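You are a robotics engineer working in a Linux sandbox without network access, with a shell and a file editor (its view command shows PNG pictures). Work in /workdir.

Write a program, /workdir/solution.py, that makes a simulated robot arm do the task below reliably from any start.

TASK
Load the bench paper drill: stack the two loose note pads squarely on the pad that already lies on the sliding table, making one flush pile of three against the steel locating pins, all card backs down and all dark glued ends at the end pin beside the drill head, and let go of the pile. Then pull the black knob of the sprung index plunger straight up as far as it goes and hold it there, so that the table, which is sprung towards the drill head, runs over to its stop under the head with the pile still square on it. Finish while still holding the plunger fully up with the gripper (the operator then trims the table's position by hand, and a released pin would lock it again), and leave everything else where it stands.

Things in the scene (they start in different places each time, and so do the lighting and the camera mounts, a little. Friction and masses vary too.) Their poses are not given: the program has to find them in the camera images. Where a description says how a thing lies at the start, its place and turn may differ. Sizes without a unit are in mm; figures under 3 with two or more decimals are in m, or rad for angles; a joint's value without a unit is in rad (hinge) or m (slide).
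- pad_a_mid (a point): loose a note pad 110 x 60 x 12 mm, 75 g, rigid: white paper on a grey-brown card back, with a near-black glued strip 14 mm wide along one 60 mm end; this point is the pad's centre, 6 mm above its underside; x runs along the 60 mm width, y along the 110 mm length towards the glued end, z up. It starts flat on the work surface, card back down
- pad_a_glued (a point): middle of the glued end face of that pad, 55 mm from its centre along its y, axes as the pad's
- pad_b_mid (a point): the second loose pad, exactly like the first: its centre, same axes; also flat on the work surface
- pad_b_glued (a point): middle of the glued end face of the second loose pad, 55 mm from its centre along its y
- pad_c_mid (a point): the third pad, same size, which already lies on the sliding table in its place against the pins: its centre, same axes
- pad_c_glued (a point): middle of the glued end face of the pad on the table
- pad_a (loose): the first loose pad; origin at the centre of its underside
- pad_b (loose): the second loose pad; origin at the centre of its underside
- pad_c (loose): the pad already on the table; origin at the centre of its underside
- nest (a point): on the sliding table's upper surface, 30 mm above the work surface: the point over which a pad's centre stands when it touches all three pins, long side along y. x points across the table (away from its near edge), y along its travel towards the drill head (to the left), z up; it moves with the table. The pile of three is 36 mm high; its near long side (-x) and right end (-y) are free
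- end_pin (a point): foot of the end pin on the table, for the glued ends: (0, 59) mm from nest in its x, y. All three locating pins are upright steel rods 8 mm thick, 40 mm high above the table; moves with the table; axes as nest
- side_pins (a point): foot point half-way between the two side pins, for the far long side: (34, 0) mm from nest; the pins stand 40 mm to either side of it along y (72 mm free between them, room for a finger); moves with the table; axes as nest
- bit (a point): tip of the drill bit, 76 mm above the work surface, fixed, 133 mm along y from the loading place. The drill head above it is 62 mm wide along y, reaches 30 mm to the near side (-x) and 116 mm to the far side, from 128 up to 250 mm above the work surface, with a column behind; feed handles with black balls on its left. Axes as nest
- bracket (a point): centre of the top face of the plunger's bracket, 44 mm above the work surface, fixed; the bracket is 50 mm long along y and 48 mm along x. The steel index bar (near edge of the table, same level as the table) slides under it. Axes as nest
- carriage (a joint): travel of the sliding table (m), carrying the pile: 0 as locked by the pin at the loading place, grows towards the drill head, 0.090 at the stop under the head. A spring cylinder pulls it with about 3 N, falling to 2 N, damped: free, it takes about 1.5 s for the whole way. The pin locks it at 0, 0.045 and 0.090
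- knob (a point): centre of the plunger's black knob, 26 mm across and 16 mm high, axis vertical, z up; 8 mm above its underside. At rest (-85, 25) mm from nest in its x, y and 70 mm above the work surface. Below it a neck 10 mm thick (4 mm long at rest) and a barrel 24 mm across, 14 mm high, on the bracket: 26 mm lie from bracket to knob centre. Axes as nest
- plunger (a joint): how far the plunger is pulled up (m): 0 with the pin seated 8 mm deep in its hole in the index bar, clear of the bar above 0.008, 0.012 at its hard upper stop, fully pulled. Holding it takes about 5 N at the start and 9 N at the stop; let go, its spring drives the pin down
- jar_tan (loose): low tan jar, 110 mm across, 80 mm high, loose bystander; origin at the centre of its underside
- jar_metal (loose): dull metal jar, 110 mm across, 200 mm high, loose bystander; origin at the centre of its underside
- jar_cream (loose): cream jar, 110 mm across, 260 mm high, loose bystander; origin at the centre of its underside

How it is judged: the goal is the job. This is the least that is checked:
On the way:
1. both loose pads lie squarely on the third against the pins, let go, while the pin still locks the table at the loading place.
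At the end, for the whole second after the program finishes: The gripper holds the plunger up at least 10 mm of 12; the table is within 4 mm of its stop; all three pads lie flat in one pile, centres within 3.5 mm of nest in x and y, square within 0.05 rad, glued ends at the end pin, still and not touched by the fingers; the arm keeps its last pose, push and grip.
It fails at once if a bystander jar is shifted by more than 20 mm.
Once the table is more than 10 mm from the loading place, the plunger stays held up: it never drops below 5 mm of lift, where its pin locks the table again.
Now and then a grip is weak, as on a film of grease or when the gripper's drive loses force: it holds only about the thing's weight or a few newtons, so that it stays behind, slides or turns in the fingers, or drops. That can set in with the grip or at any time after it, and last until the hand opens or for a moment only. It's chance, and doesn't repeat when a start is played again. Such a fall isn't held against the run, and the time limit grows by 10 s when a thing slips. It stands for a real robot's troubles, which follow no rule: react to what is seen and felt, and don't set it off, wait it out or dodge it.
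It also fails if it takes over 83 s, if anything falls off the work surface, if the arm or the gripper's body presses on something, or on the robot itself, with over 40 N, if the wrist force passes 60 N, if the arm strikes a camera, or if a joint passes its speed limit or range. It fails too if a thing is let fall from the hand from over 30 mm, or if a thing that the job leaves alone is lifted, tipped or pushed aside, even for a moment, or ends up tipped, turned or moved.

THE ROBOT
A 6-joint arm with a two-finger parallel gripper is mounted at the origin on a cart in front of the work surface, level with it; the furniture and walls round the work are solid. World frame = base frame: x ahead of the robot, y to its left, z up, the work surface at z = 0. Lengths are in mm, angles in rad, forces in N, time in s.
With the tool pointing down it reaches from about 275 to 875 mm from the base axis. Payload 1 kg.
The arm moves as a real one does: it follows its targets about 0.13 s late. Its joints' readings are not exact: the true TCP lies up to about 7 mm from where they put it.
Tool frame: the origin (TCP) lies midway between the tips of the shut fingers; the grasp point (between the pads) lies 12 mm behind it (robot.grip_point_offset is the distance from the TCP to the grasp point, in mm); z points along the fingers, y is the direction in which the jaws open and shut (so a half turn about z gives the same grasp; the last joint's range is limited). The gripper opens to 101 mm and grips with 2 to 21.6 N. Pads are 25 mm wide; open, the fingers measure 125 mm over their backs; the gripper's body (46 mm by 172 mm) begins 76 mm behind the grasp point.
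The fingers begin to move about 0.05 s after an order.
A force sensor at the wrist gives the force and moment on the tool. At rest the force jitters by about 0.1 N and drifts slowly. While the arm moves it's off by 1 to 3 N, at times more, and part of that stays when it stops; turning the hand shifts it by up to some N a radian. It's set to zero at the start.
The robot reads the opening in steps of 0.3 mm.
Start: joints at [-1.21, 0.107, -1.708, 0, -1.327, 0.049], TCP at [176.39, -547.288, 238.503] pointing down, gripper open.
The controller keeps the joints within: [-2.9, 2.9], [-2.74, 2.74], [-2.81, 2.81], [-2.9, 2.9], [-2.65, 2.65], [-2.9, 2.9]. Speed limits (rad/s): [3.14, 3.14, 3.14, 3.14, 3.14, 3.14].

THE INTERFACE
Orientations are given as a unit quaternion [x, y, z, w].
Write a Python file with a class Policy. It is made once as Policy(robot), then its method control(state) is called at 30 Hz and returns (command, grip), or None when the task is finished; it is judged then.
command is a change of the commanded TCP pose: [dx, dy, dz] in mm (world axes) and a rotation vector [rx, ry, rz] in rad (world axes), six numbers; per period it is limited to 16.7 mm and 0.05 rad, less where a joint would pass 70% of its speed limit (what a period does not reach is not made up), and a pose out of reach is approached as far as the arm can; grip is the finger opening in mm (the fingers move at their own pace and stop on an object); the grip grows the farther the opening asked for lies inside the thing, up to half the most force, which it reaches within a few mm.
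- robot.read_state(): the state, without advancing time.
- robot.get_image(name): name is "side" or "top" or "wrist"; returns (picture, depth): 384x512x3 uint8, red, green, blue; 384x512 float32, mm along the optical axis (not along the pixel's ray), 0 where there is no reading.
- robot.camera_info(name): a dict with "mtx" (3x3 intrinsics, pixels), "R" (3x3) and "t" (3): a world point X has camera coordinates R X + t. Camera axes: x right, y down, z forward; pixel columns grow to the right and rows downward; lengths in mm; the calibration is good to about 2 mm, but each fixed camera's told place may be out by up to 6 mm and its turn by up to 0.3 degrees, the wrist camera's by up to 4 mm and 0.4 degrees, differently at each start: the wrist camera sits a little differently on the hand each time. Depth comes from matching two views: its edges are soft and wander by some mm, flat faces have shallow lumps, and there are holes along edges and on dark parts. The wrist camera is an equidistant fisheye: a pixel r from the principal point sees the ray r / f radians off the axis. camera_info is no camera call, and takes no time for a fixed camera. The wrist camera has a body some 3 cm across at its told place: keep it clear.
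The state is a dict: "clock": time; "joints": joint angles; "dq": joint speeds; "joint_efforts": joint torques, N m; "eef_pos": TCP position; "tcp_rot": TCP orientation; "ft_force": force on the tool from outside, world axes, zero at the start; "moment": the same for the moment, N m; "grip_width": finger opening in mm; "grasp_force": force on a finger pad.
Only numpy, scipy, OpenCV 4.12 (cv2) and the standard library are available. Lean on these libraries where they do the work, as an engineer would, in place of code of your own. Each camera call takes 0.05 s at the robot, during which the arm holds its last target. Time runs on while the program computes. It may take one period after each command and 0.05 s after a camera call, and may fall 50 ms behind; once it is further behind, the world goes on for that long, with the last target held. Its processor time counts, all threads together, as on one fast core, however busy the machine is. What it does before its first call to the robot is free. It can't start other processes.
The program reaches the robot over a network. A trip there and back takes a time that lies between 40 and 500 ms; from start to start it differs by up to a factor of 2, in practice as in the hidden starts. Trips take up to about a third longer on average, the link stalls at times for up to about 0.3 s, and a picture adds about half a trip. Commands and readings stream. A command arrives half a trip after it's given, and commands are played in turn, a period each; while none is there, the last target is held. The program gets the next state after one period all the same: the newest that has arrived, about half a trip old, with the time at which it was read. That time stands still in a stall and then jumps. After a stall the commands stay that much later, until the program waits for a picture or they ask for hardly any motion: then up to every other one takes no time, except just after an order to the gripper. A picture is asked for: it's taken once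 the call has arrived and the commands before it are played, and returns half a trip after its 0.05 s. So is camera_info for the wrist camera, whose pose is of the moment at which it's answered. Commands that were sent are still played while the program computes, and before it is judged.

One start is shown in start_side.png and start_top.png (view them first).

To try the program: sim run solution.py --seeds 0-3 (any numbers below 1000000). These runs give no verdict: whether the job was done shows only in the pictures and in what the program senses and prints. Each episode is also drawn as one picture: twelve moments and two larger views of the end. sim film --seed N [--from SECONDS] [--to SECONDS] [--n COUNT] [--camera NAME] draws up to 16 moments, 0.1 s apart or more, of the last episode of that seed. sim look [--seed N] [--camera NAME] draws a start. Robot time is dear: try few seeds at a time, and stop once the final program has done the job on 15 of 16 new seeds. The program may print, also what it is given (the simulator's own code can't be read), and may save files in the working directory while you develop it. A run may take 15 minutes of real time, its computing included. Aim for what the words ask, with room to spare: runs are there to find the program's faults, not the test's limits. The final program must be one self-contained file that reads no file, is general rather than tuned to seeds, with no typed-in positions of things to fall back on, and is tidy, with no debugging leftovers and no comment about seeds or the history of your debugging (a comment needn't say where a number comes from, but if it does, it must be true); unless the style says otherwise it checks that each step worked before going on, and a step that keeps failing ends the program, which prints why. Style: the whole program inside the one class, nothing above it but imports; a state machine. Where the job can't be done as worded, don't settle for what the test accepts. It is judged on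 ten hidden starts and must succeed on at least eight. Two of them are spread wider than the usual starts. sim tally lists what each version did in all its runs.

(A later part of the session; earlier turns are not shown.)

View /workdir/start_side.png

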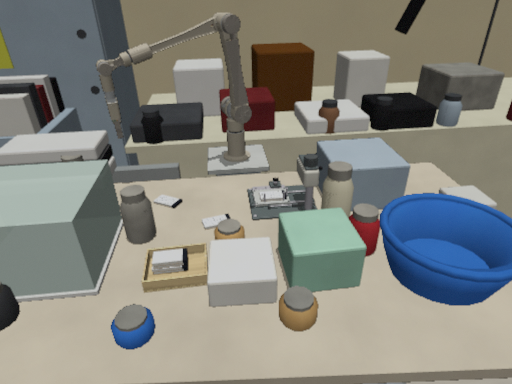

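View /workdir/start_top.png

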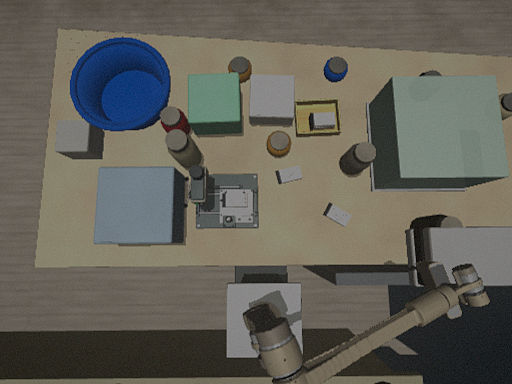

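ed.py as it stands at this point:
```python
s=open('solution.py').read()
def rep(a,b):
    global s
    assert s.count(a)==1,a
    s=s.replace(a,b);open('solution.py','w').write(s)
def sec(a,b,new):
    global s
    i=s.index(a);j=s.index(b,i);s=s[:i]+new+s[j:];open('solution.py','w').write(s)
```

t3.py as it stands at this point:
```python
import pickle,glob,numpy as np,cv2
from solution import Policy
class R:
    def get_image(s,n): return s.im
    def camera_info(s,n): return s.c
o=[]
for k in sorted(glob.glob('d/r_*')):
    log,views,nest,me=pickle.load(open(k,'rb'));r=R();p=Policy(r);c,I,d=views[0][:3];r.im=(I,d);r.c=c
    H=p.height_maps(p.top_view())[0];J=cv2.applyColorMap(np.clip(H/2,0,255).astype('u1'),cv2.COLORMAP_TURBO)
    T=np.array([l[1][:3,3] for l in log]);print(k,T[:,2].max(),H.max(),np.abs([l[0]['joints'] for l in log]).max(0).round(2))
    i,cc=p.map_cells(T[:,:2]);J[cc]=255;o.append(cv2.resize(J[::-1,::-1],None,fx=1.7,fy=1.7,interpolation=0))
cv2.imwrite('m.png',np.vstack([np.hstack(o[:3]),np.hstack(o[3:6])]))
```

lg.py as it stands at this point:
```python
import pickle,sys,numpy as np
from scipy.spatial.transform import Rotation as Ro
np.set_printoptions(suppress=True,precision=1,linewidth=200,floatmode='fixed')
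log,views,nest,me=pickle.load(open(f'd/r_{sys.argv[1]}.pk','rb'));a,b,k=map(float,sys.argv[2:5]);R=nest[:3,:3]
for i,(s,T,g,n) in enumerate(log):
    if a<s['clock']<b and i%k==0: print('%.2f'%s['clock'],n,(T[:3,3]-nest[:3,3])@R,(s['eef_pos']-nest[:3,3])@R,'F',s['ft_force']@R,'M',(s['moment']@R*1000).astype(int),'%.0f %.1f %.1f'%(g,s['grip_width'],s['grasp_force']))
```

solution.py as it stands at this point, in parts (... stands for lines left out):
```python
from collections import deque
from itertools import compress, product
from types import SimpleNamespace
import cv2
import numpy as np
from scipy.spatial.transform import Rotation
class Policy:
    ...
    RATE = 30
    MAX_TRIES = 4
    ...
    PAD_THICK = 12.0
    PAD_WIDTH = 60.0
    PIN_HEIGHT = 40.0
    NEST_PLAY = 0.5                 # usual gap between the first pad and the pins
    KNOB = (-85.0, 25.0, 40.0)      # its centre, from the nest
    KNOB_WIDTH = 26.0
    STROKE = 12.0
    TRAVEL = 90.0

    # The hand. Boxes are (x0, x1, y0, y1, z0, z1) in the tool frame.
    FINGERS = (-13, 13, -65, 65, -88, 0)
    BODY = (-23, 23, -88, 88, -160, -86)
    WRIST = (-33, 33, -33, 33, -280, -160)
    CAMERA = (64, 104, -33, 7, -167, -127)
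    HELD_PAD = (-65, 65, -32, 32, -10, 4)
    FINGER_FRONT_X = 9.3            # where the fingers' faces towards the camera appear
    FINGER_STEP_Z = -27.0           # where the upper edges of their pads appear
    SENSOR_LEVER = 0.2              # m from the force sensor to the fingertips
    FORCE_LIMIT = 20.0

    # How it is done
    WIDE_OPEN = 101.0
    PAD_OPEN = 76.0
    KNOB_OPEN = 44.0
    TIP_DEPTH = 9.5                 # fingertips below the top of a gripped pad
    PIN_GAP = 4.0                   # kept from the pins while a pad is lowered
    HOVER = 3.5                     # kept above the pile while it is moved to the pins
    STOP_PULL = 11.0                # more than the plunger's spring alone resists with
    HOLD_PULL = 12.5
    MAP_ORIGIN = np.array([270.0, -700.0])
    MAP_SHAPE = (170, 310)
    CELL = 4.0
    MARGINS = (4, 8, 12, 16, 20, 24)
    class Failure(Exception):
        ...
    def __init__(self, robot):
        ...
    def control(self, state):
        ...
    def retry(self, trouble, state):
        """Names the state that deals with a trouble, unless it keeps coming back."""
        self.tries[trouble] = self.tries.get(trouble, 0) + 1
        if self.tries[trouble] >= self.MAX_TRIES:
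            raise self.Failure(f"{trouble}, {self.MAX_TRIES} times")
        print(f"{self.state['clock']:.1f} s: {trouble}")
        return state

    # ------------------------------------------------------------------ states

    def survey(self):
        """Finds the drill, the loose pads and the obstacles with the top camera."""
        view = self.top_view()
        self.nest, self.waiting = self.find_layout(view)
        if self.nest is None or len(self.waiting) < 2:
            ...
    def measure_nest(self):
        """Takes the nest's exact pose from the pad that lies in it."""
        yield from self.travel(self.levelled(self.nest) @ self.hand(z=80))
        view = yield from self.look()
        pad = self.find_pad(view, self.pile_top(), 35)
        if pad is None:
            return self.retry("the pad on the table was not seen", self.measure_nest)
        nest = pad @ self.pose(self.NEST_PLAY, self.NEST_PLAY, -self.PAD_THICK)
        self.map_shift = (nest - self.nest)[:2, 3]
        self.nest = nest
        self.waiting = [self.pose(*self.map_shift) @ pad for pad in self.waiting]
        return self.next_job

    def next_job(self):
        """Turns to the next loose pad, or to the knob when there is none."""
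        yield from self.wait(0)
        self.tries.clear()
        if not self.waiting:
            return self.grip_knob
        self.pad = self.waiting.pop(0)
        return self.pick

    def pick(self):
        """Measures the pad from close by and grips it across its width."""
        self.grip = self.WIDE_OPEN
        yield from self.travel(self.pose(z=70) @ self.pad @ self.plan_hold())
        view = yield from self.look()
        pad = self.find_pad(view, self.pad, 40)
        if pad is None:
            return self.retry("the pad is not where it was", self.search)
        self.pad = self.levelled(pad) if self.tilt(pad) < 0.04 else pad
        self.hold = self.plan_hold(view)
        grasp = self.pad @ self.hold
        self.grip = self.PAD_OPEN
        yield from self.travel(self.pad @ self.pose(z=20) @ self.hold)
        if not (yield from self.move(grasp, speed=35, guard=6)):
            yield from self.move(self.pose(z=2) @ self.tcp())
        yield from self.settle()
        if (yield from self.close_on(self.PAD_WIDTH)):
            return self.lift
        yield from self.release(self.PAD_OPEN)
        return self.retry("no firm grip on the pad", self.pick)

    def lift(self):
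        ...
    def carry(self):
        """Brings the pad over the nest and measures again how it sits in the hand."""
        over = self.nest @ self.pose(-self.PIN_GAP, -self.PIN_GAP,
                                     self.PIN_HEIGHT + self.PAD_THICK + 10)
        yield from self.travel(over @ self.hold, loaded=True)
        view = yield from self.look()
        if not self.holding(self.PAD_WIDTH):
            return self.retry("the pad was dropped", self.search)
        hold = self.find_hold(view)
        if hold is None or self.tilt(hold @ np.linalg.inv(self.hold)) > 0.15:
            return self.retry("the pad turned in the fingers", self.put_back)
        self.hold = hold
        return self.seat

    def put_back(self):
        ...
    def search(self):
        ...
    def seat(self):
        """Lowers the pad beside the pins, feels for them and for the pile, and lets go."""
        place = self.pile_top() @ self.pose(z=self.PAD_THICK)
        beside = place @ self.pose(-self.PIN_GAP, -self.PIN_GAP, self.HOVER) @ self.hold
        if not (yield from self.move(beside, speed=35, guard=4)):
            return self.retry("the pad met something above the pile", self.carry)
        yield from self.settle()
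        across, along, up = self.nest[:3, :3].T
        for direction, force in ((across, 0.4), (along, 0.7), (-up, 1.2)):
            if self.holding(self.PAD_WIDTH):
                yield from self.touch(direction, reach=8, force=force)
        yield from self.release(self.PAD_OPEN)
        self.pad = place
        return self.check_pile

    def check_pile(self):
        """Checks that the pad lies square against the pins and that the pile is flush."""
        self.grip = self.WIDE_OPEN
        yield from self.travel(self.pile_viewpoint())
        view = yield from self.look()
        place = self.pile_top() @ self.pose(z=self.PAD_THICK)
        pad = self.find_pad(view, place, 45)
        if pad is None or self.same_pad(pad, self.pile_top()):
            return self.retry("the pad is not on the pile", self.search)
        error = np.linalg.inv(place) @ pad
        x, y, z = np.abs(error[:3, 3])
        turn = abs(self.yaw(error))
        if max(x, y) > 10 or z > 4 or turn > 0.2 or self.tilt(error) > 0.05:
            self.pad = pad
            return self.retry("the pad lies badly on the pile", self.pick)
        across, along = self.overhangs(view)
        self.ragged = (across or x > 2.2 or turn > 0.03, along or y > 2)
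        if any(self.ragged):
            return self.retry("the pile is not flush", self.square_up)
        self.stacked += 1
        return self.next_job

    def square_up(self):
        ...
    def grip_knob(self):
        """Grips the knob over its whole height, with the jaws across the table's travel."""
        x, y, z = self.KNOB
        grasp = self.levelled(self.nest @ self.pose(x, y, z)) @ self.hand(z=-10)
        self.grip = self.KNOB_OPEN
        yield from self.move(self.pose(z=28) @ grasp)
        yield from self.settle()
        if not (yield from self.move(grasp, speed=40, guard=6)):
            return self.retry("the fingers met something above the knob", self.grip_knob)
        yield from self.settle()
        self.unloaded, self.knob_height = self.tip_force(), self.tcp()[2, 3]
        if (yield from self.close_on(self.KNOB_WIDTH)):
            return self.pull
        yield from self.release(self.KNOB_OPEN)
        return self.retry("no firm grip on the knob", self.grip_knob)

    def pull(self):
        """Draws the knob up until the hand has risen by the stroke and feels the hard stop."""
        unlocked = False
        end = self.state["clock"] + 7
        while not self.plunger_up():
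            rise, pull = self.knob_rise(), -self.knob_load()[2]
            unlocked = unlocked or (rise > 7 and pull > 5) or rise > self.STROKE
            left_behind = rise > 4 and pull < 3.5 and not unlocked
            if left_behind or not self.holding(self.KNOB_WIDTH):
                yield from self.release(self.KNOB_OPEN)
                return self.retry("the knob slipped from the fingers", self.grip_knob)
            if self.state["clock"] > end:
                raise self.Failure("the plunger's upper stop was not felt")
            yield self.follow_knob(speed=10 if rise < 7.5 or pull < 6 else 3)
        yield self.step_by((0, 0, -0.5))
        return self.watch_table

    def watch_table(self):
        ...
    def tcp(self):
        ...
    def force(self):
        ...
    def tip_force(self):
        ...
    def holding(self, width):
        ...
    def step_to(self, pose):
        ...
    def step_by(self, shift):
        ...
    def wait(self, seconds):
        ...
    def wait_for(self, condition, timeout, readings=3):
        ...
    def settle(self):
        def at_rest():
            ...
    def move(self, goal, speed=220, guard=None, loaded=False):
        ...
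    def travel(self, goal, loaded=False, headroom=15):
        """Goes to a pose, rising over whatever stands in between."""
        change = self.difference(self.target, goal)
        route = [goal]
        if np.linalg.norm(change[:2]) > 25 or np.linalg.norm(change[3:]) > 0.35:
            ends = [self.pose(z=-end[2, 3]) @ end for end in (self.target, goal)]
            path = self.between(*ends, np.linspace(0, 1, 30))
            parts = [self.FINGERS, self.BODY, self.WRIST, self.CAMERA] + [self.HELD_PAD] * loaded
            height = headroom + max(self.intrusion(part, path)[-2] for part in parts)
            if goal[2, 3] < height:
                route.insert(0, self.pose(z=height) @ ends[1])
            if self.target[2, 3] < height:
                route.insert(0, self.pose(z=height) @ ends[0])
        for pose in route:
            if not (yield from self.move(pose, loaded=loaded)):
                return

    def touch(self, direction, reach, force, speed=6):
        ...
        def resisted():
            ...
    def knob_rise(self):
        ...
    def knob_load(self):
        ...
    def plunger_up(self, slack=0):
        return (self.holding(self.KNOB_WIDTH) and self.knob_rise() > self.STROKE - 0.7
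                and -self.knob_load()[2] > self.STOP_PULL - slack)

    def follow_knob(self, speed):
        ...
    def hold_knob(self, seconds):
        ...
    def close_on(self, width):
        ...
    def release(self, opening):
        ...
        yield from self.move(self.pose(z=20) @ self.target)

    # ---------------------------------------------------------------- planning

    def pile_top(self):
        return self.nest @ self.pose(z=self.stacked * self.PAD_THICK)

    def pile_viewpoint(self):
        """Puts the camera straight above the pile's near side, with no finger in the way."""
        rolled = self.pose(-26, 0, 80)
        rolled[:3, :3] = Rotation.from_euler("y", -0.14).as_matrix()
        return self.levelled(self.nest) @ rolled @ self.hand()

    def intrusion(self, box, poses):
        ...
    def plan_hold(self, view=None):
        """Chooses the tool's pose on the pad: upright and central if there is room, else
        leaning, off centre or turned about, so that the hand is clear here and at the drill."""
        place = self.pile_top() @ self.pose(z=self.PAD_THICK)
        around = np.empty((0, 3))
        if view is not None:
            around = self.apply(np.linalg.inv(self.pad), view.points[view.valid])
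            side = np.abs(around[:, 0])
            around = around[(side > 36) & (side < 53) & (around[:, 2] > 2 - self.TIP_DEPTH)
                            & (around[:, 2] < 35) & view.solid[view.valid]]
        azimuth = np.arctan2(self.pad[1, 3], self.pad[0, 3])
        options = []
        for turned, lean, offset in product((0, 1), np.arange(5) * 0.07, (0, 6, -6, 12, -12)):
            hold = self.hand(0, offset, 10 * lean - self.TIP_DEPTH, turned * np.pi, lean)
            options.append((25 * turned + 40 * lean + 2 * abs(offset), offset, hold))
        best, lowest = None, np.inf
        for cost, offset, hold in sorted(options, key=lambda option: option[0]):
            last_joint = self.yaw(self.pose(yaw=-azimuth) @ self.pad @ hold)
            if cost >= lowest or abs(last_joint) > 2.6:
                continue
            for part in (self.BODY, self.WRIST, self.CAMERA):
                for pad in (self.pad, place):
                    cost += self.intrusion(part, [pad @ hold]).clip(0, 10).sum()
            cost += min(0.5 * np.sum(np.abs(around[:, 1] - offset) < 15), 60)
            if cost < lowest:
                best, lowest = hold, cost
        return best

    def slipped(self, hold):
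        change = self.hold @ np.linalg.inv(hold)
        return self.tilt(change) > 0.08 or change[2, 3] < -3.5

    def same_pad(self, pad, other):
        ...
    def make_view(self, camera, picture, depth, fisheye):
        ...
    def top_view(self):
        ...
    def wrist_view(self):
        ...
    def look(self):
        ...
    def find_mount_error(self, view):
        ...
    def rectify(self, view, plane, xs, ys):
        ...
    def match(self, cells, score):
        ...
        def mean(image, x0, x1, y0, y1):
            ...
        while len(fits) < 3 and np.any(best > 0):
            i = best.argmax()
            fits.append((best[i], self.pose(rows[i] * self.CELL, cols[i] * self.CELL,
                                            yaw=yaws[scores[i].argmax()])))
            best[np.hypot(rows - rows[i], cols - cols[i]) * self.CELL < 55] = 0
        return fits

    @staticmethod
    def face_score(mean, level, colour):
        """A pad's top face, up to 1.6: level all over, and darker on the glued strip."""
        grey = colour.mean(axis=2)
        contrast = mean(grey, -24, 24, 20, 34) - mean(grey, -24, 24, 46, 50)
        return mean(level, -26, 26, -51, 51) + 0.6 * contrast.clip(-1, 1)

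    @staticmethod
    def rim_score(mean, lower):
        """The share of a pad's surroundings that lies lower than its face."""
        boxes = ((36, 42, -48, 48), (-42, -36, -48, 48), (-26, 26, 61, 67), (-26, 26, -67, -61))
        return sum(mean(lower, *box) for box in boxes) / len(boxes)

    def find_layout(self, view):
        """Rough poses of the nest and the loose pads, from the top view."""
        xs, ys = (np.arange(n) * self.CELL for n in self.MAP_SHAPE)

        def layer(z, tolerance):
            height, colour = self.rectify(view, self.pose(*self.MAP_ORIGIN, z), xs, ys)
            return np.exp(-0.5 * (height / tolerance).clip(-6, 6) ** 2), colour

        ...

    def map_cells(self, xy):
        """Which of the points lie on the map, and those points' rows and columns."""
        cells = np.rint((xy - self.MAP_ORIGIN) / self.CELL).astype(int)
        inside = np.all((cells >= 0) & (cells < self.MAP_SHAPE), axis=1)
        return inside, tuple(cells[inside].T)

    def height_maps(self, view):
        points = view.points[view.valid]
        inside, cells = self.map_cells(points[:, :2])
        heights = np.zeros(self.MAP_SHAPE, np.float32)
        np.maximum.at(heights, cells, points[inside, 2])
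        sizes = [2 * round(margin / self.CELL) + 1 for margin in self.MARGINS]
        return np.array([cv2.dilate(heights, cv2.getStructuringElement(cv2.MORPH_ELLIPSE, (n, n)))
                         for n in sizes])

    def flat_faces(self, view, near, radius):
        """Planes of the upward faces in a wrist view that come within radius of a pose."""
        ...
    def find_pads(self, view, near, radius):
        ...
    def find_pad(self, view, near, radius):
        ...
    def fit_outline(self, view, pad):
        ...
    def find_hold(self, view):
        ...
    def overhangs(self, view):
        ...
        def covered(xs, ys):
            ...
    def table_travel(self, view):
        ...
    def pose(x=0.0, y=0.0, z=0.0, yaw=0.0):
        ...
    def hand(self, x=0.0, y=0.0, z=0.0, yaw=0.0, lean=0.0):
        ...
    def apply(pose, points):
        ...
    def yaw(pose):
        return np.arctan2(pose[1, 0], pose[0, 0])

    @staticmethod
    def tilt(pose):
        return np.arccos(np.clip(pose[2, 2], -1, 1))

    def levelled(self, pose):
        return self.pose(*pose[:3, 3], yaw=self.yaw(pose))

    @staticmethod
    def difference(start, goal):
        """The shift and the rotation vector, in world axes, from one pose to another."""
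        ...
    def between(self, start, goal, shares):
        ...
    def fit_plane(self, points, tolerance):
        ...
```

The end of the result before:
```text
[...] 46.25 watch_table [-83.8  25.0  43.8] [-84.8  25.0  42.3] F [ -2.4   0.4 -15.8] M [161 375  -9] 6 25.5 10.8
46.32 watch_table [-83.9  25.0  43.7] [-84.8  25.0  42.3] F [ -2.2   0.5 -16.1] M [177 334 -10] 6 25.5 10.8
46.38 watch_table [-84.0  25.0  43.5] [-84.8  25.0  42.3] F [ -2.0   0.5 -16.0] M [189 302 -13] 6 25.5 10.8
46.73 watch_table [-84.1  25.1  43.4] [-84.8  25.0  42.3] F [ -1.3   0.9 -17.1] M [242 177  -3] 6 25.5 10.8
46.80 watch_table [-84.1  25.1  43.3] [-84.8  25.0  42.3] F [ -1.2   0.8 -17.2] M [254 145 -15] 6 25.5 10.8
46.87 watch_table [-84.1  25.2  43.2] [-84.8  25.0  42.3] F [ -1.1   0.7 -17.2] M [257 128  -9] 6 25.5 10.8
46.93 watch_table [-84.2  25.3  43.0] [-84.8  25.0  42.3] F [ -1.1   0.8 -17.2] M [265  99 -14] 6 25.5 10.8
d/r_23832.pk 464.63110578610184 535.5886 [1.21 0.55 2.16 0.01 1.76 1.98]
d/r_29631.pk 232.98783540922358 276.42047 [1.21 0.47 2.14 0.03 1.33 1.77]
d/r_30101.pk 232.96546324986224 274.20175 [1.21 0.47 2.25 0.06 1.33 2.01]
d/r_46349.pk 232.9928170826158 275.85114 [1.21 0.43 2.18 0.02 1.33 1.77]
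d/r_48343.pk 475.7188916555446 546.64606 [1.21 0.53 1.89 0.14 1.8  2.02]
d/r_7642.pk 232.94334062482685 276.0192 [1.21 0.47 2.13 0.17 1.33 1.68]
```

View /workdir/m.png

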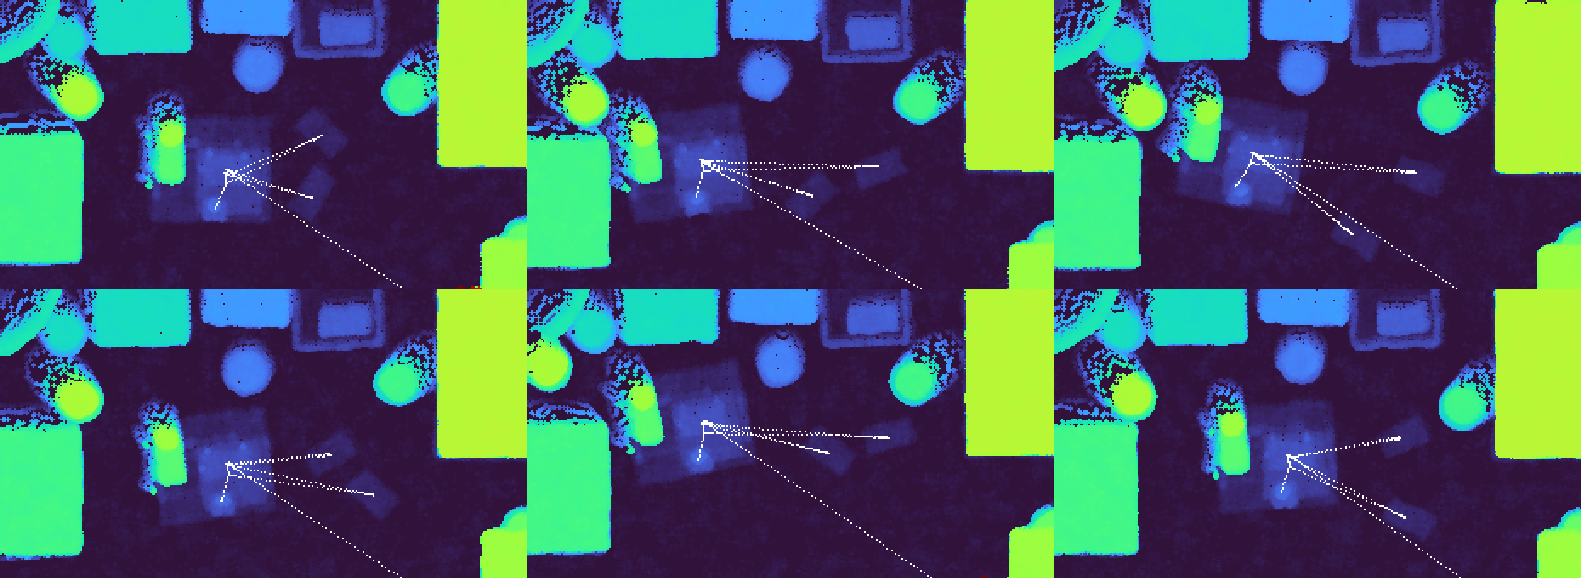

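```bash
cd /workdir; python3 - <<'E'
from ed import *
rep('''    def height_maps(self, view):
        points = view.points[view.valid]
''','''    def height_maps(self, view):
        """The heights of all but the robot's own wrist, grown sideways by each margin."""
        points = view.points[view.valid]
        offsets = points - self.state["eef_pos"]
        points = points[(np.hypot(*offsets[:, :2].T) > 250) | (offsets[:, 2] < 60)]
''')
rep("(0, 0, -0.5)","(0, 0, -1)")
rep("FINGER_FRONT_X = 9.3 ","FINGER_FRONT_X = 10.0")
rep("-5, 5)","-6, 6)")
E
cat > inj.txt <<'E'

_Q=Policy
class Policy(_Q):
    t0=None;k=0
    def control(s,st):
        r=super().control(st)
        if r is None or s.k>=len(FAULTS): return r
        name,stacked,delay,dur,w=FAULTS[s.k]
        if s.t0 is None and s.name==name and s.stacked==stacked: s.t0=st['clock']
        if s.t0 is not None and st['clock']>s.t0+delay:
            if st['clock']>s.t0+delay+dur: s.k+=1;s.t0=None;print('    INJECTED',st['clock'],st['eef_pos'])
            return r[0],w
        return r
E
mk(){ (cat solution.py wrap.txt inj.txt; echo "FAULTS=$2") > $1; }
mk devA.py "[('carry',1,1.0,.3,70),('carry',2,1.8,.3,70)]"
mk devB.py "[('carry',1,1.5,.3,70),('seat',2,0.,.3,70)]"
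sed 's/25 \* turned/25 * (1 - turned) * 9/' solution.py | cat - wrap.txt inj.txt > devC.py; echo "FAULTS=[('pull',3,.6,.3,34)]" >> devC.py
(sim run devA.py --seeds 31,40; sim run devB.py --seeds 41,42; sim run devC.py --seeds 43) | grep -vE "touch"
```

```text
seed 31: ran (59.13 s, 0.16 s of it while the program computed)
  peaks (forces smoothed over 0.04 s; joint_speed as a share of its limit): {'wrist_N': 17.75, 'joint_speed': 0.67}
  printed:
    0.0 measure_nest
        pad [540.6     6.1    45.2    -0.008  -0.003  -0.001] rel [-9.4   -1.9    3.2   -0.008 -0.003 -0.001]
    5.1 pick
        pad [ 484.1   -197.4     14.8      1.015    0.001    0.009] rel [ 1.5   -2.5    2.8   -0.032  0.008  0.003]
    9.0 lift
        hold [ 0.522 -0.172 -9.333] [-0.    -1.    -0.004] -0.008
    10.2 carry
        INJECTED 11.5167 [514.307 -84.924  83.369]
    12.5 s: the pad was dropped
    12.5 search
    13.9 pick
        pad [ 512.4   -129.      32.8      0.552   -0.001   -0.288] rel [-2.4   -0.7    0.7    0.001  0.     0.002]
    17.4 lift
        hold [ 0.572 -0.251 -8.722] [-0.003 -1.    -0.001] -0.004
    18.5 carry
        hold [ 0.461 -0.291 -8.831] [ 0.    -1.    -0.002] -0.003
    20.6 seat
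    27.7 check_pile
        pad [541.2     7.3    56.6    -0.008  -0.001   0.001] rel [ 0.1    0.7   -0.6    0.     0.002  0.002]
    29.2 pick
        pad [ 629.8   -219.1     16.      -0.698   -0.004   -0.001] rel [-1.     2.1    4.    -0.    -0.003 -0.003]
    33.4 lift
        hold [ 0.792 -0.089 -8.963] [-0.    -1.     0.002] 0.0
    34.5 carry
    36.8 s: the pad was dropped
    36.8 search
        INJECTED 36.775 [538.506   2.047  86.906]
    38.2 pick
        pad [539.3     3.4    69.3    -0.008  -0.001   0.   ] rel [-0.1   -0.2    0.1    0.     0.001  0.001]
    41.1 lift
        hold [ 0.476 -0.256 -9.191] [ 0.004 -1.     0.   ] 0.001
    42.3 carry
        hold [ 0.199 -0.01  -9.306] [-0.004 -1.     0.   ] 0.001
    43.3 seat
    50.0 check_pile
        pad [540.7     7.2    68.6    -0.016  -0.002   0.001] rel [-0.4    0.6   -0.6   -0.008  0.001  0.001]
    51.5 grip_knob
    53.9 pull
    56.2 watch_table
    Done: holding the plunger up, table seen at 88 mm
    END (np.float64(11.6), array([ -3. ,  -0.4, -15.1])) 57.7167 key 23832 mount [ 2.999  2.823 -0.699]
seed 40: ran (61.13 s, 0.27 s of it while the program computed)
  peaks (forces smoothed over 0.04 s; joint_speed as a share of its limit): {'wrist_N': 17.59, 'joint_speed': 0.38}
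  printed:
    0.0 measure_nest
        pad [589.7    70.6    46.2    -0.167  -0.011  -0.002] rel [ 5.7   11.7    4.2    0.008 -0.011 -0.004]
    4.7 pick
        pad [ 398.2   -164.7     15.1     -0.524   -0.012    0.002] rel [ 1.7   -3.3    3.1   -0.    -0.011 -0.004]
    8.9 lift
        hold [ 0.055 -0.187 -9.52 ] [-0.    -1.     0.004] 0.01
    10.1 carry
        INJECTED 11.3917 [474.461 -71.09   84.036]
    12.3 s: the pad was dropped
    12.3 search
    13.7 pick
        pad [472.2   -81.1    15.1    -0.325  -0.013   0.001] rel [-1.1   -0.     0.2    0.    -0.001  0.   ]
    17.1 lift
        hold [-0.163 -0.177 -9.668] [-0.    -1.     0.004] 0.011
    18.3 carry
        hold [-0.173 -0.145 -9.629] [-0.    -1.     0.004] 0.01
    20.4 seat
    27.2 check_pile
        pad [590.2    71.     58.2    -0.163  -0.011  -0.003] rel [ 0.1    0.1   -0.     0.003  0.    -0.001]
    28.8 pick
        pad [ 543.7   -312.9     16.6     -0.365   -0.01     0.002] rel [ 2.6   -3.2    4.6   -0.016 -0.01  -0.001]
    33.5 lift
        hold [-0.107 -0.284 -9.141] [-0.    -1.     0.002] 0.009
    34.7 carry
        INJECTED 36.825 [579.894  21.899  87.935]
    37.6 s: the pad was dropped
    37.6 search
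    39.0 pick
        pad [564.4   -64.8    32.5    -0.165  -0.063  -0.3  ] rel [-2.1   -0.8    0.7    0.001 -0.003  0.003]
    42.4 lift
        hold [ 0.106  0.064 -9.259] [ 0. -1. -0.] -0.002
    43.5 carry
        hold [-0.113 -0.091 -9.384] [ 0.008 -1.    -0.   ] -0.002
    45.5 seat
    52.0 check_pile
        pad [590.     70.8    70.2    -0.159  -0.01   -0.002] rel [ 0.1   -0.1    0.     0.008  0.001  0.   ]
    53.4 grip_knob
    55.8 pull
    58.2 watch_table
    Done: holding the plunger up, table seen at 88 mm
    END (np.float64(12.2), array([ -1.2,   0.3, -16.6])) 59.7083 key 30101 mount [ 0.033 -2.22   3.607]
seed 31 drawn, picture: /workdir/pics/film_29_31.png
seed 40 drawn, picture: /workdir/pics/film_29_40.png
2 run
seed 41: ran (66.68 s, 0.19 s of it while the program computed)
  peaks (forces smoothed over 0.04 s; joint_speed as a share of its limit): {'wrist_N': 18.32, 'joint_speed': 0.48}
  printed:
    0.0 measure_nest
        pad [572.7   126.9    46.4     0.143  -0.005  -0.006] rel [ 6.9    2.3    4.4    0.055 -0.005 -0.006]
    4.8 pick
        pad [ 488.8   -132.1     15.8      0.769    0.002    0.001] rel [-8.5   -2.3    3.8   -0.016  0.002 -0.001]
    8.8 lift
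        hold [-0.17  -0.064 -9.308] [-0. -1.  0.] -0.001
    9.9 carry
        INJECTED 11.7083 [564.372 109.134  85.647]
    12.5 s: the pad was dropped
    12.5 search
    13.8 pick
        pad [564.3   110.4    58.1     0.167  -0.004  -0.005] rel [-1.2   -0.4   -0.4   -0.     0.002 -0.   ]
    16.7 lift
        hold [-0.127  0.204 -9.279] [ 0.004 -1.     0.005] 0.003
    17.8 carry
        hold [ 0.032  0.114 -9.09 ] [ 0.004 -1.     0.005] 0.002
    19.1 seat
    25.9 check_pile
        pad [572.6   127.5    57.9     0.147  -0.005  -0.005] rel [-0.4    0.3   -0.5    0.005  0.     0.001]
    27.3 pick
        pad [ 556.6   -289.1     17.2      0.385   -0.001   -0.   ] rel [-2.1   -4.1    5.2    0.036 -0.001  0.   ]
    31.9 lift
        hold [-0.342 -0.514 -8.764] [ 0.    -1.     0.001] 0.0
    33.0 carry
        hold [-0.189 -0.705 -8.755] [ 0.004 -1.     0.001] -0.0
    36.0 seat
        INJECTED 36.35 [570.698 122.17   87.723]
    38.8 check_pile
        pad [553.3   121.2    70.      0.127  -0.004  -0.005] rel [-20.4    -3.2    -0.2    -0.015   0.001   0.001]
    39.9 s: the pad lies badly on the pile
    39.9 pick
        pad [553.5   121.1    70.7     0.127  -0.005  -0.006] rel [ 0.2   -0.1    0.7    0.    -0.001 -0.   ]
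    42.8 lift
        hold [-0.109  0.159 -8.64 ] [ 0.004 -1.     0.005] 0.004
    43.9 carry
        hold [ 0.066  0.056 -8.554] [-0.001 -1.     0.005] 0.004
    44.9 seat
    51.3 check_pile
        pad [572.3   127.5    69.8     0.143  -0.004  -0.004] rel [-0.6    0.3   -0.6    0.001  0.001  0.002]
    52.7 s: the pile is not flush
    52.7 square_up
    57.7 check_pile
        pad [572.6   127.6    69.9     0.139  -0.003  -0.004] rel [-0.4    0.4   -0.5   -0.003  0.002  0.002]
    59.1 grip_knob
    61.4 pull
    63.8 watch_table
    Done: holding the plunger up, table seen at 88 mm
    END (np.float64(12.1), array([ -0.9,  -0.3, -16.6])) 65.2667 key 29631 mount [ 3.219  0.516 -2.372]
seed 42: ran (73.07 s, 0.17 s of it while the program computed)
  peaks (forces smoothed over 0.04 s; joint_speed as a share of its limit): {'wrist_N': 18.6, 'joint_speed': 0.32}
  printed:
    0.0 measure_nest
        pad [556.3   -13.7    46.6     0.095  -0.006   0.004] rel [ 2.3    6.3    4.6    0.095 -0.006  0.004]
    5.0 pick
        pad [ 596.9   -275.8     16.9      0.404   -0.003    0.007] rel [-4.6   -1.2    4.9    0.055 -0.     0.008]
    9.1 lift
        hold [-0.454 -0.336 -8.203] [-0.004 -0.991  0.132] 0.001
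    10.2 carry
        INJECTED 12.0667 [554.604 -19.477  90.346]
    12.7 s: the pad was dropped
    12.7 search
    14.1 pick
        pad [553.5   -20.8    58.7     0.115  -0.006   0.004] rel [-1.1   -0.7   -0.5    0.008  0.001 -0.001]
    17.1 lift
        hold [-1.065 -0.677 -9.532] [-0.    -1.    -0.006] 0.007
    18.3 carry
        hold [-0.73  -0.836 -9.491] [ 0.008 -1.    -0.005] 0.007
    19.4 seat
    26.4 check_pile
        pad [556.    -13.     58.3     0.103  -0.005   0.005] rel [-0.7    0.1   -0.3    0.008  0.001  0.001]
    27.9 pick
        pad [ 408.7   -290.4     16.2     -0.464   -0.003    0.006] rel [-3.5   -2.6    4.2   -0.115 -0.005  0.005]
    32.3 lift
        hold [-0.503 -0.442 -9.402] [-0.    -1.    -0.005] 0.006
    33.5 carry
        hold [-0.653 -0.501 -9.433] [-0.001 -1.    -0.005] 0.006
    36.1 seat
        INJECTED 36.4417 [553.836 -17.958  86.966]
    38.8 check_pile
        pad [537.9   -17.8    70.4     0.087  -0.005   0.005] rel [-19.1    -3.     -0.1    -0.008   0.001   0.001]
    40.0 s: the pad lies badly on the pile
    40.0 pick
        pad [538.7   -17.6    71.1     0.087  -0.006   0.004] rel [ 0.8    0.2    0.7   -0.    -0.001 -0.002]
    43.1 lift
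        hold [-0.854 -0.316 -8.816] [ 0.    -1.    -0.005] 0.009
    44.2 carry
        hold [-0.541 -0.498 -8.638] [ 0.    -1.    -0.005] 0.008
    45.3 seat
    52.0 check_pile
        pad [556.2   -13.     70.3     0.095  -0.007   0.005] rel [-0.4    0.    -0.3   -0.    -0.002  0.001]
    53.5 s: the pile is not flush
    53.5 square_up
    57.7 check_pile
        pad [557.    -12.5    70.4     0.087  -0.007   0.005] rel [ 0.5    0.4   -0.2   -0.008 -0.002  0.001]
    59.2 s: the pile is not flush
    59.2 square_up
    63.8 check_pile
        pad [557.    -12.5    70.4     0.087  -0.006   0.005] rel [ 0.5    0.4   -0.2   -0.008 -0.     0.001]
    65.3 grip_knob
    67.7 pull
    70.1 watch_table
    Done: holding the plunger up, table seen at 88 mm
    END (np.float64(12.2), array([ -1.2,   0.7, -16.7])) 71.65 key 7642 mount [ 0.594 -0.67   0.519]
seed 41 drawn, picture: /workdir/pics/film_31_41.png
seed 42 drawn, picture: /workdir/pics/film_31_42.png
2 run
seed 43: ran (38.41 s, 0.22 s of it while the program computed)
  peaks (forces smoothed over 0.04 s; joint_speed as a share of its limit): {'wrist_N': 2.45, 'joint_speed': 0.43}
  printed:
    0.0 measure_nest
        pad [536.4     3.5    45.1     0.139  -0.005   0.003] rel [-1.6   -0.4    3.1    0.052 -0.004  0.004]
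    4.8 pick
        none
    9.6 s: the pad is not where it was
    9.6 search
    14.0 pick
        none
    18.7 s: the pad is not where it was
    18.7 search
    23.2 pick
        none
    27.9 s: the pad is not where it was
    27.9 search
    32.4 pick
        none
    Giving up: the pad is not where it was, 4 times
    END  37.0083 key 46349 mount [ 3.933 -0.303 -1.336]
seed 43 drawn, picture: /workdir/pics/film_32_43.png
1 run
```

```bash
cd /workdir; python3 t3.py | grep 46349; python3 - <<'E'
from ed import *
sec('''            ends = [self.pose(z=-end''','''        for pose in route:''','''            stops = [self.pose(z=-end[2, 3]) @ end for end in (self.target, goal)]
            headings = [self.azimuth(stop) + self.wrist_turn(stop) for stop in stops]
            turn = headings[1] - headings[0]
            if abs(turn) > 2.5:         # the short way round may cross the last joint's limit
                halfway = self.pose(yaw=turn / 2) @ stops[0]
                halfway[:3, 3] = (stops[0] + stops[1])[:3, 3] / 2
                stops.insert(1, halfway)
            path = np.concatenate([self.between(a, b, np.linspace(0, 1, 30))
                                   for a, b in zip(stops, stops[1:])])
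            parts = [self.FINGERS, self.BODY, self.WRIST, self.CAMERA] + [self.HELD_PAD] * loaded
            height = headroom + max(self.intrusion(part, path)[-2] for part in parts)
            first = 0 if self.target[2, 3] < height else 1
            last = None if goal[2, 3] < height else -1
            route = [self.pose(z=height) @ stop for stop in stops[first:last]] + route
''')
rep('''        azimuth = np.arctan2(self.pad[1, 3], self.pad[0, 3])
''','')
rep('''            last_joint = self.yaw(self.pose(yaw=-azimuth) @ self.pad @ hold)
            if cost >= lowest or abs(last_joint) > 2.6:''','''            if cost >= lowest or abs(self.wrist_turn(self.pad @ hold)) > self.MAX_WRIST_TURN:''')
rep('''    FORCE_LIMIT =''','''    MAX_WRIST_TURN = 2.7
    FORCE_LIMIT =''')
rep('''    def levelled(''','''    @staticmethod
    def azimuth(pose):
        return np.arctan2(pose[1, 3], pose[0, 3])

    def wrist_turn(self, tool):
        """About how far the last joint is from the middle of its range at a tool pose."""
        return self.yaw(self.pose(yaw=-self.azimuth(tool)) @ tool)

    def levelled(''')
rep('''        self.unloaded, self.knob_height = self.tip_force(), self.tcp()[2, 3]
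        if (yield from self.close_on(self.KNOB_WIDTH)):
''','''        self.unloaded = self.tip_force()
        if (yield from self.close_on(self.KNOB_WIDTH)):
            self.knob_height = self.state["eef_pos"][2]
''')
rep("self.STROKE - 0.7","self.STROKE - 1")
E
python3 lg.py 23832 53.2 54.3 3;python3 lg.py 23832 55.6 58 3
sed 's/25 \* turned/25 * (1 - turned) * 9/' solution.py | cat - wrap.txt inj.txt > devC.py; echo "FAULTS=[('pull',3,.6,.3,34)]" >> devC.py;  sim run devC.py --seeds 43,44
```

```text
53.33 grip_knob [-85.0  25.0  30.0] [-85.4  24.9  30.5] F [-0.2 -0.2 -0.1] M [ 8 -5  0] 44 43.9 0.0
53.42 grip_knob [-85.0  25.0  30.0] [-84.6  25.0  30.8] F [ 0.3  0.1 -0.3] M [  8 -23   0] 6 43.9 0.0
53.52 grip_knob [-85.0  25.0  30.0] [-84.7  25.0  30.4] F [ 0.2  0.0 -0.1] M [ 10 -13   3] 6 43.9 0.0
53.62 grip_knob [-85.0  25.0  30.0] [-84.8  25.0  30.2] F [-0.1 -0.2  0.0] M [ 10 -13  -1] 6 43.0 0.0
53.73 grip_knob [-85.0  25.0  30.0] [-84.7  25.0  30.2] F [-0.1 -0.5 -0.1] M [  3 -21  -2] 6 31.9 0.0
53.83 grip_knob [-85.0  25.0  30.0] [-84.0  25.0  30.2] F [ 0.5 -0.6 -1.0] M [   5 -135   -2] 6 25.5 10.8
53.92 pull [-85.0  25.0  30.7] [-84.0  25.0  30.2] F [ 0.7 -0.3 -0.8] M [ -14 -139    2] 6 25.5 10.8
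54.02 pull [-84.9  25.0  31.7] [-84.0  25.0  30.2] F [ 0.6 -0.4 -0.8] M [ -15 -148    1] 6 25.5 10.8
54.12 pull [-84.9  25.0  32.7] [-84.0  25.0  30.2] F [ 0.7 -0.4 -0.8] M [ -11 -159    1] 6 25.5 10.8
54.23 pull [-84.8  25.0  33.7] [-84.0  25.0  30.2] F [ 1.7 -0.3 -2.6] M [   0 -369    0] 6 25.5 10.8
55.62 pull [-81.0  25.0  43.9] [-84.2  25.0  41.7] F [ 1.0  0.3 -9.3] M [  73 -364    1] 6 25.5 10.8
55.73 pull [-80.9  25.0  44.2] [-84.1  24.9  42.0] F [ 0.2  0.1 -9.6] M [  85 -233    0] 6 25.5 10.8
55.83 pull [-80.8  25.0  44.5] [-84.1  24.9  42.2] F [-0.4  0.5 -9.4] M [ 120 -102   -4] 6 25.5 10.8
55.92 pull [-80.8  25.1  44.8] [-84.1  24.9  42.3] F [-1.1  0.6 -9.7] M [131  11   2] 6 25.5 10.8
56.02 pull [-80.8  25.1  45.1] [-84.1  25.0  42.3] F [ -1.6   0.8 -10.8] M [148  91  -1] 6 25.5 10.8
56.12 pull [-80.8  25.1  44.3] [-84.1  24.9  42.3] F [ -2.2   0.8 -12.0] M [152 156  -3] 6 25.5 10.8
56.23 watch_table [-80.9  25.2  44.3] [-84.1  24.9  42.4] F [ -2.3   0.6 -13.3] M [156 184  -2] 6 25.5 10.8
56.33 watch_table [-81.0  25.2  44.3] [-84.1  24.9  42.4] F [ -2.5   0.8 -14.4] M [162 233   0] 6 25.5 10.8
56.42 watch_table [-81.1  25.3  44.2] [-84.1  24.9  42.4] F [ -3.0   0.9 -14.2] M [175 372  -9] 6 25.5 10.8
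56.52 watch_table [-81.2  25.4  44.2] [-84.1  24.9  42.4] F [ -3.7   0.9 -13.8] M [195 476  -8] 6 25.5 10.8
56.62 watch_table [-81.4  25.4  44.1] [-84.1  24.9  42.4] F [ -3.9   1.2 -13.9] M [218 562  -5] 6 25.5 10.8
56.73 watch_table [-81.6  25.5  44.1] [-84.1  24.9  42.4] F [ -4.4   1.0 -14.0] M [225 625 -11] 6 25.5 10.8
56.83 watch_table [-81.8  25.6  44.0] [-84.1  24.9  42.4] F [ -4.7   1.3 -14.4] M [236 682  -6] 6 25.5 10.8
56.92 watch_table [-82.1  25.7  44.0] [-84.1  24.9  42.4] F [ -5.0   1.2 -14.7] M [231 723  -3] 6 25.5 10.8
57.02 watch_table [-82.4  25.7  43.9] [-84.1  24.9  42.4] F [ -4.6   1.0 -14.8] M [200 719   0] 6 25.5 10.8
57.48 watch_table [-82.6  25.8  43.8] [-84.0  25.0  42.4] F [ -4.1   0.1 -15.2] M [ 31 630 -12] 6 25.5 10.8
57.58 watch_table [-82.8  25.8  43.7] [-84.1  24.9  42.4] F [ -4.2  -0.2 -15.3] M [  1 625  -7] 6 25.5 10.8
57.68 watch_table [-83.0  25.8  43.6] [-84.0  24.9  42.4] F [ -3.7  -0.4 -15.2] M [-72 587 -12] 6 25.5 10.8
seed 43: ran (63.95 s, 0.22 s of it while the program computed)
  peaks (forces smoothed over 0.04 s; joint_speed as a share of its limit): {'wrist_N': 18.21, 'joint_speed': 0.65}
  printed:
    0.0 measure_nest
        pad [536.5     3.2    45.1     0.139  -0.005   0.003] rel [-1.6   -0.6    3.1    0.052 -0.005  0.004]
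    4.8 pick
        pad [ 560.1   -241.1     15.3      0.56    -0.006    0.   ] rel [-3.2   -3.7    3.3    0.036 -0.005  0.004]
    11.5 lift
        hold [-0.811  0.017 -6.787] [0.001 0.977 0.212] -0.005
    12.6 carry
        hold [-0.791  0.051 -6.948] [0.001 0.977 0.212] -0.006
    14.9 seat
        touch 4.6 peak 2.0 rest [-0.  -0.3 -0.4]
        touch 1.2 peak 2.6 rest [ 0.  -0.1  0.2]
        touch 3.4 peak 4.3 rest [-0.2  0.4  0. ]
    21.7 check_pile
        pad [536.7     4.4    56.7     0.143  -0.006   0.004] rel [-0.1    0.6   -0.5    0.004 -0.001  0.001]
    26.9 pick
        pad [ 462.8   -344.4     14.9     -0.785   -0.009    0.006] rel [ 1.4   -4.5    2.9   -0.    -0.01  -0.002]
    32.3 lift
    33.4 s: the pad slipped when lifted
    33.4 put_back
    34.2 pick
        pad [ 461.    -343.1     14.2     -0.785   -0.006    0.005] rel [-2.2   -0.4   -0.7    0.    -0.008 -0.001]
    37.1 lift
        hold [-0.696 -0.15  -7.688] [0.002 0.978 0.206] -0.01
    38.1 carry
        hold [-0.906 -0.167 -7.681] [-0.002  0.978  0.207] -0.009
    40.9 seat
        touch 4.7 peak 0.8 rest [ 0.7 -0.4  0.3]
        touch 1.5 peak 2.8 rest [-0.4  0.1 -0.5]
        touch 3.3 peak 4.0 rest [0.4 0.  0.6]
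    47.4 check_pile
        pad [536.9     4.5    69.      0.139  -0.007   0.005] rel [ 0.1    0.6   -0.1    0.    -0.001  0.002]
    52.6 grip_knob
    54.9 pull
        INJECTED 55.85 [448.485  16.756  70.634]
    56.5 s: the knob slipped from the fingers
    56.5 grip_knob
    58.5 pull
    61.0 watch_table
    Done: holding the plunger up, table seen at 88 mm
    END (np.float64(12.3), array([ -1.2,  -0.6, -16.5])) 62.55 key 46349 mount [ 3.863 -0.436 -1.248]
seed 44: ran (58.8 s, 0.12 s of it while the program computed)
  peaks (forces smoothed over 0.04 s; joint_speed as a share of its limit): {'wrist_N': 18.53, 'joint_speed': 0.62}
  printed:
    0.0 measure_nest
        pad [634.2   126.5    47.7     0.195  -0.007  -0.007] rel [-3.3    3.1    5.7    0.02  -0.008 -0.006]
    5.5 pick
        pad [ 558.3   -176.7     15.6     -0.634   -0.003    0.011] rel [ 1.7   -8.8    3.6    0.064 -0.009  0.006]
    10.7 lift
        hold [ 0.57  -0.663 -7.627] [0.002 0.977 0.215] -0.009
    11.7 carry
        hold [ 0.532 -0.863 -7.593] [-0.001  0.977  0.214] -0.009
    14.2 seat
        touch 2.8 peak 1.3 rest [ 0.7 -1.4 -0.6]
        touch -0.0 peak 2.2 rest [-0.1  0.1  0.1]
        touch 0.3 peak 1.3 rest [ 0.1  0.4 -0.2]
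    19.7 check_pile
        pad [633.9   127.1    58.9     0.199  -0.005  -0.005] rel [-0.6    0.2   -0.8    0.004  0.002  0.001]
    24.9 pick
        pad [ 597.5   -316.1     17.6      0.294   -0.01     0.012] rel [-6.8   -5.6    5.6    0.032 -0.006  0.014]
    31.8 lift
        hold [ 0.546 -1.019 -6.358] [-0.003  0.975  0.221] -0.005
    32.8 carry
        hold [ 0.434 -1.003 -6.444] [0.    0.975 0.221] -0.005
    36.6 seat
        touch 2.8 peak 2.0 rest [ 0.2 -0.9 -0.7]
        touch 0.0 peak 2.3 rest [0.  0.4 0.4]
        touch 4.0 peak 2.9 rest [ 0.   0.  -0.1]
    42.4 check_pile
        pad [633.8   127.2    70.9     0.195  -0.006  -0.006] rel [-0.6    0.4   -0.8   -0.     0.001  0.001]
    47.6 grip_knob
    49.9 pull
        INJECTED 50.8167 [547.144 135.456  75.356]
    51.5 s: the knob slipped from the fingers
    51.5 grip_knob
    53.5 pull
    55.9 watch_table
    Done: holding the plunger up, table seen at 88 mm
    END (np.float64(12.2), array([ -0.9,   0.7, -16.8])) 57.4083 key 48343 mount [ 1.082 -1.745 -2.494]
seed 43 drawn, picture: /workdir/pics/film_34_43.png
seed 44 drawn, picture: /workdir/pics/film_34_44.png
2 run
Traceback (most recent call last):
  File "/workdir/t3.py", line 9, in <module>
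    H=p.height_maps(p.top_view())[0];J=cv2.applyColorMap(np.clip(H/2,0,255).astype('u1'),cv2.COLORMAP_TURBO)
      ~~~~~~~~~~~~~^^^^^^^^^^^^^^
  File "/workdir/solution.py", line 664, in height_maps
    offsets = points - self.state["eef_pos"]
                       ~~~~~~~~~~^^^^^^^^^^^
TypeError: 'NoneType' object is not subscriptable
```

```bash
cd /workdir; python3 - <<'E'
from ed import *
import ed
rep("FINGER_FRONT_X = 10.0","FINGER_FRONT_X = 10.6")
sec('''        over = self.nest @''','''        view = yield from self.look()''','''        over = self.nest @ self.pose(*-self.pin_gaps(), self.PIN_HEIGHT + self.PAD_THICK + 10)
        yield from self.travel(over @ self.hold, loaded=True)
''')
rep('''        beside = place @ self.pose(-self.PIN_GAP, -self.PIN_GAP, self.HOVER) @ self.hold
''','''        gaps = self.pin_gaps()
        beside = place @ self.pose(*-gaps, self.HOVER) @ self.hold
''')
rep('''        for direction, force in ((across, 0.4), (along, 0.7), (-up, 1.2)):''','''        for direction, gap, force in zip((across, along, -up), (*gaps, self.HOVER), (0.4, 0.7, 1.2)):''')
rep("reach=8,","reach=gap + 4,")
rep('''    def pile_viewpoint''','''    def pin_gaps(self):
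        """Room left to the side pins and the end pin while the held pad is lowered: more
        if the hand is turned about, as it then sees the pad and the nest from opposite sides."""
        turned_about = self.hold[1, 0] > 0
        return np.array([5.0, 7.0] if turned_about else [4.0, 4.0])

    def pile_viewpoint''')
rep('''    PIN_GAP = 4.0                   # kept from the pins while a pad is lowered
''','')
rep("while it is moved to the pins","while a pad is moved to the pins")
sec('''    def next_job''','''    def pick''','')
rep('''    # ------------------------------------------------------------------ states''','''    def next_job(self):
        """Names the state that handles the next loose pad, or the knob when none is left."""
        self.tries.clear()
        if not self.waiting:
            return self.grip_knob
        self.pad = self.waiting.pop(0)
        return self.pick

    # ------------------------------------------------------------------ states''')
ed.s=ed.s.replace("return self.next_job\n","return self.next_job()\n")
rep("self.pad @ self.pose(z=20) @ self.hold","self.pad @ self.pose(z=30) @ self.hold")
rep('''        for turned, lean, offset in product((0, 1), np.arange(5) * 0.07, (0, 6, -6, 12, -12)):''','''        offsets = (0, 6, -6, 12, -12, 20, -20)
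        for turned, lean, offset in product((0, 1), np.arange(5) * 0.07, offsets):''')
rep('''        change = self.hold @ np.linalg.inv(hold)
        return self.tilt(change) > 0.08 or''','''        """Whether the pad has slid down, or tipped more than an off-centre grip explains."""
        change = self.hold @ np.linalg.inv(hold)
        return self.tilt(change) > 0.08 + 0.01 * abs(self.hold[1, 3]) or''')
E
sed -i 's/if s.unloaded is not None/if s.knob_height is not None/' wrap.txt
mk(){ (cat solution.py wrap.txt inj.txt; echo "FAULTS=$2") > $1; }
mk devA.py "[('carry',1,1.3,.3,70),('pull',3,1.4,.2,25.3)]"
mk devB.py "[('carry',2,2.,.3,70),('pull',3,1.4,1.5,25.3)]"
(sim run devA.py --seeds 45; sim run devB.py --seeds 46) | grep -vE "touch"
```

```text
seed 45: ran (61.15 s, 0.18 s of it while the program computed)
  peaks (forces smoothed over 0.04 s; joint_speed as a share of its limit): {'wrist_N': 17.45, 'joint_speed': 0.35}
  printed:
    0.0 measure_nest
        pad [592.9   106.5    46.9     0.135  -0.006  -0.001] rel [-4.5    6.9    4.9    0.048 -0.006 -0.001]
    5.6 pick
        pad [ 582.8   -208.3     16.8     -0.135   -0.002    0.002] rel [-2.6    0.4    4.8   -0.048 -0.002  0.002]
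    10.0 lift
        hold [-0.417 -0.878 -9.7  ] [ 0.003 -1.    -0.001] 0.003
    11.2 carry
    12.4 s: the pad was dropped
    12.4 search
        INJECTED 12.7917 [ 579.905 -205.166   66.328]
    13.8 pick
        pad [ 578.5   -207.4     16.6     -0.127   -0.003    0.001] rel [ 0.3    0.    -0.    -0.    -0.002 -0.001]
    17.3 lift
        hold [-0.322 -0.847 -9.686] [-0.    -1.    -0.001] 0.003
    18.5 carry
        hold [-0.556 -0.953 -9.759] [-0.001 -1.    -0.002] 0.004
    21.1 seat
    28.3 check_pile
        pad [593.2   107.     58.5     0.139  -0.005  -0.   ] rel [-0.1   -0.    -0.4    0.004  0.001  0.001]
    29.8 pick
        pad [ 438.    -334.5     16.5      0.67    -0.       0.005] rel [-6.2   -2.     4.5   -0.028  0.003  0.004]
    35.1 lift
    36.3 s: the pad slipped when lifted
    36.3 put_back
    37.1 pick
        pad [ 436.    -333.      16.1      0.67     0.       0.005] rel [-0.7    2.4   -0.3   -0.     0.004  0.004]
    40.3 lift
        hold [-0.335 -0.039 -9.71 ] [-0.    -1.    -0.004] -0.003
    41.5 carry
        hold [-0.603 -0.239 -9.736] [ 0.    -1.    -0.004] -0.003
    45.1 seat
    51.9 check_pile
        pad [593.1   107.     70.5     0.139  -0.006   0.001] rel [-0.1    0.    -0.4    0.004  0.001  0.002]
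    53.3 grip_knob
    55.7 pull
        INJECTED 57.3083 [505.761 120.187  75.2  ]
    58.2 watch_table
    Done: holding the plunger up, table seen at 88 mm
    END (np.float64(12.3), array([ -1. ,   0.2, -16.5])) 59.725 key 28941 mount [-1.693  0.654  2.249]
seed 45 drawn, picture: /workdir/pics/film_35_45.png
1 run
seed 46: ran (56.59 s, 0.21 s of it while the program computed)
  peaks (forces smoothed over 0.04 s; joint_speed as a share of its limit): {'wrist_N': 17.32, 'joint_speed': 0.3}
  printed:
    0.0 measure_nest
        pad [565.9   129.     46.7     0.064  -0.011   0.005] rel [-4.1    9.     4.7    0.064 -0.011  0.005]
    5.2 pick
        pad [ 529.2   -245.7     16.7      0.242   -0.009    0.007] rel [ 1.8   -3.7    4.7   -0.02  -0.007  0.009]
    9.9 lift
        hold [-0.255 -0.549 -8.972] [-0.004 -1.    -0.009] 0.008
    11.2 carry
        hold [-0.152 -0.588 -9.037] [-0.004 -1.    -0.009] 0.008
    14.2 seat
    21.5 check_pile
        pad [565.9   130.2    58.6     0.068  -0.012   0.005] rel [-0.3    0.6   -0.     0.004 -0.002  0.   ]
    23.2 pick
        pad [ 411.3   -243.2     16.      -0.076   -0.009    0.008] rel [ 0.8   -4.6    4.    -0.076 -0.009  0.008]
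    28.3 lift
        hold [-0.295 -0.409 -8.964] [-0.004 -1.    -0.008] 0.009
    29.6 carry
        INJECTED 31.8833 [553.084 105.975  86.221]
    32.7 s: the pad was dropped
    32.7 search
    34.2 pick
        pad [550.1   103.6    70.6     0.08   -0.012   0.005] rel [-0.9   -0.2   -0.7    0.001  0.002  0.002]
    37.7 lift
        hold [-0.423 -0.779 -9.125] [-0.003 -1.    -0.005] 0.011
    38.9 carry
        hold [-0.323 -0.593 -9.049] [-0.003 -1.    -0.005] 0.011
    40.1 seat
    47.0 check_pile
        pad [565.8   130.1    70.6     0.064  -0.014   0.005] rel [-0.3    0.5   -0.    -0.    -0.003  0.   ]
    48.6 grip_knob
    51.1 pull
    53.5 watch_table
        INJECTED 54.0167 [479.847 149.14   75.911]
    Done: holding the plunger up, table seen at 89 mm
    END (np.float64(12.3), array([ -1.1,  -0.3, -16.9])) 55.1417 key 47762 mount [ 3.096  0.077 -0.326]
seed 46 drawn, picture: /workdir/pics/film_36_46.png
1 run
```

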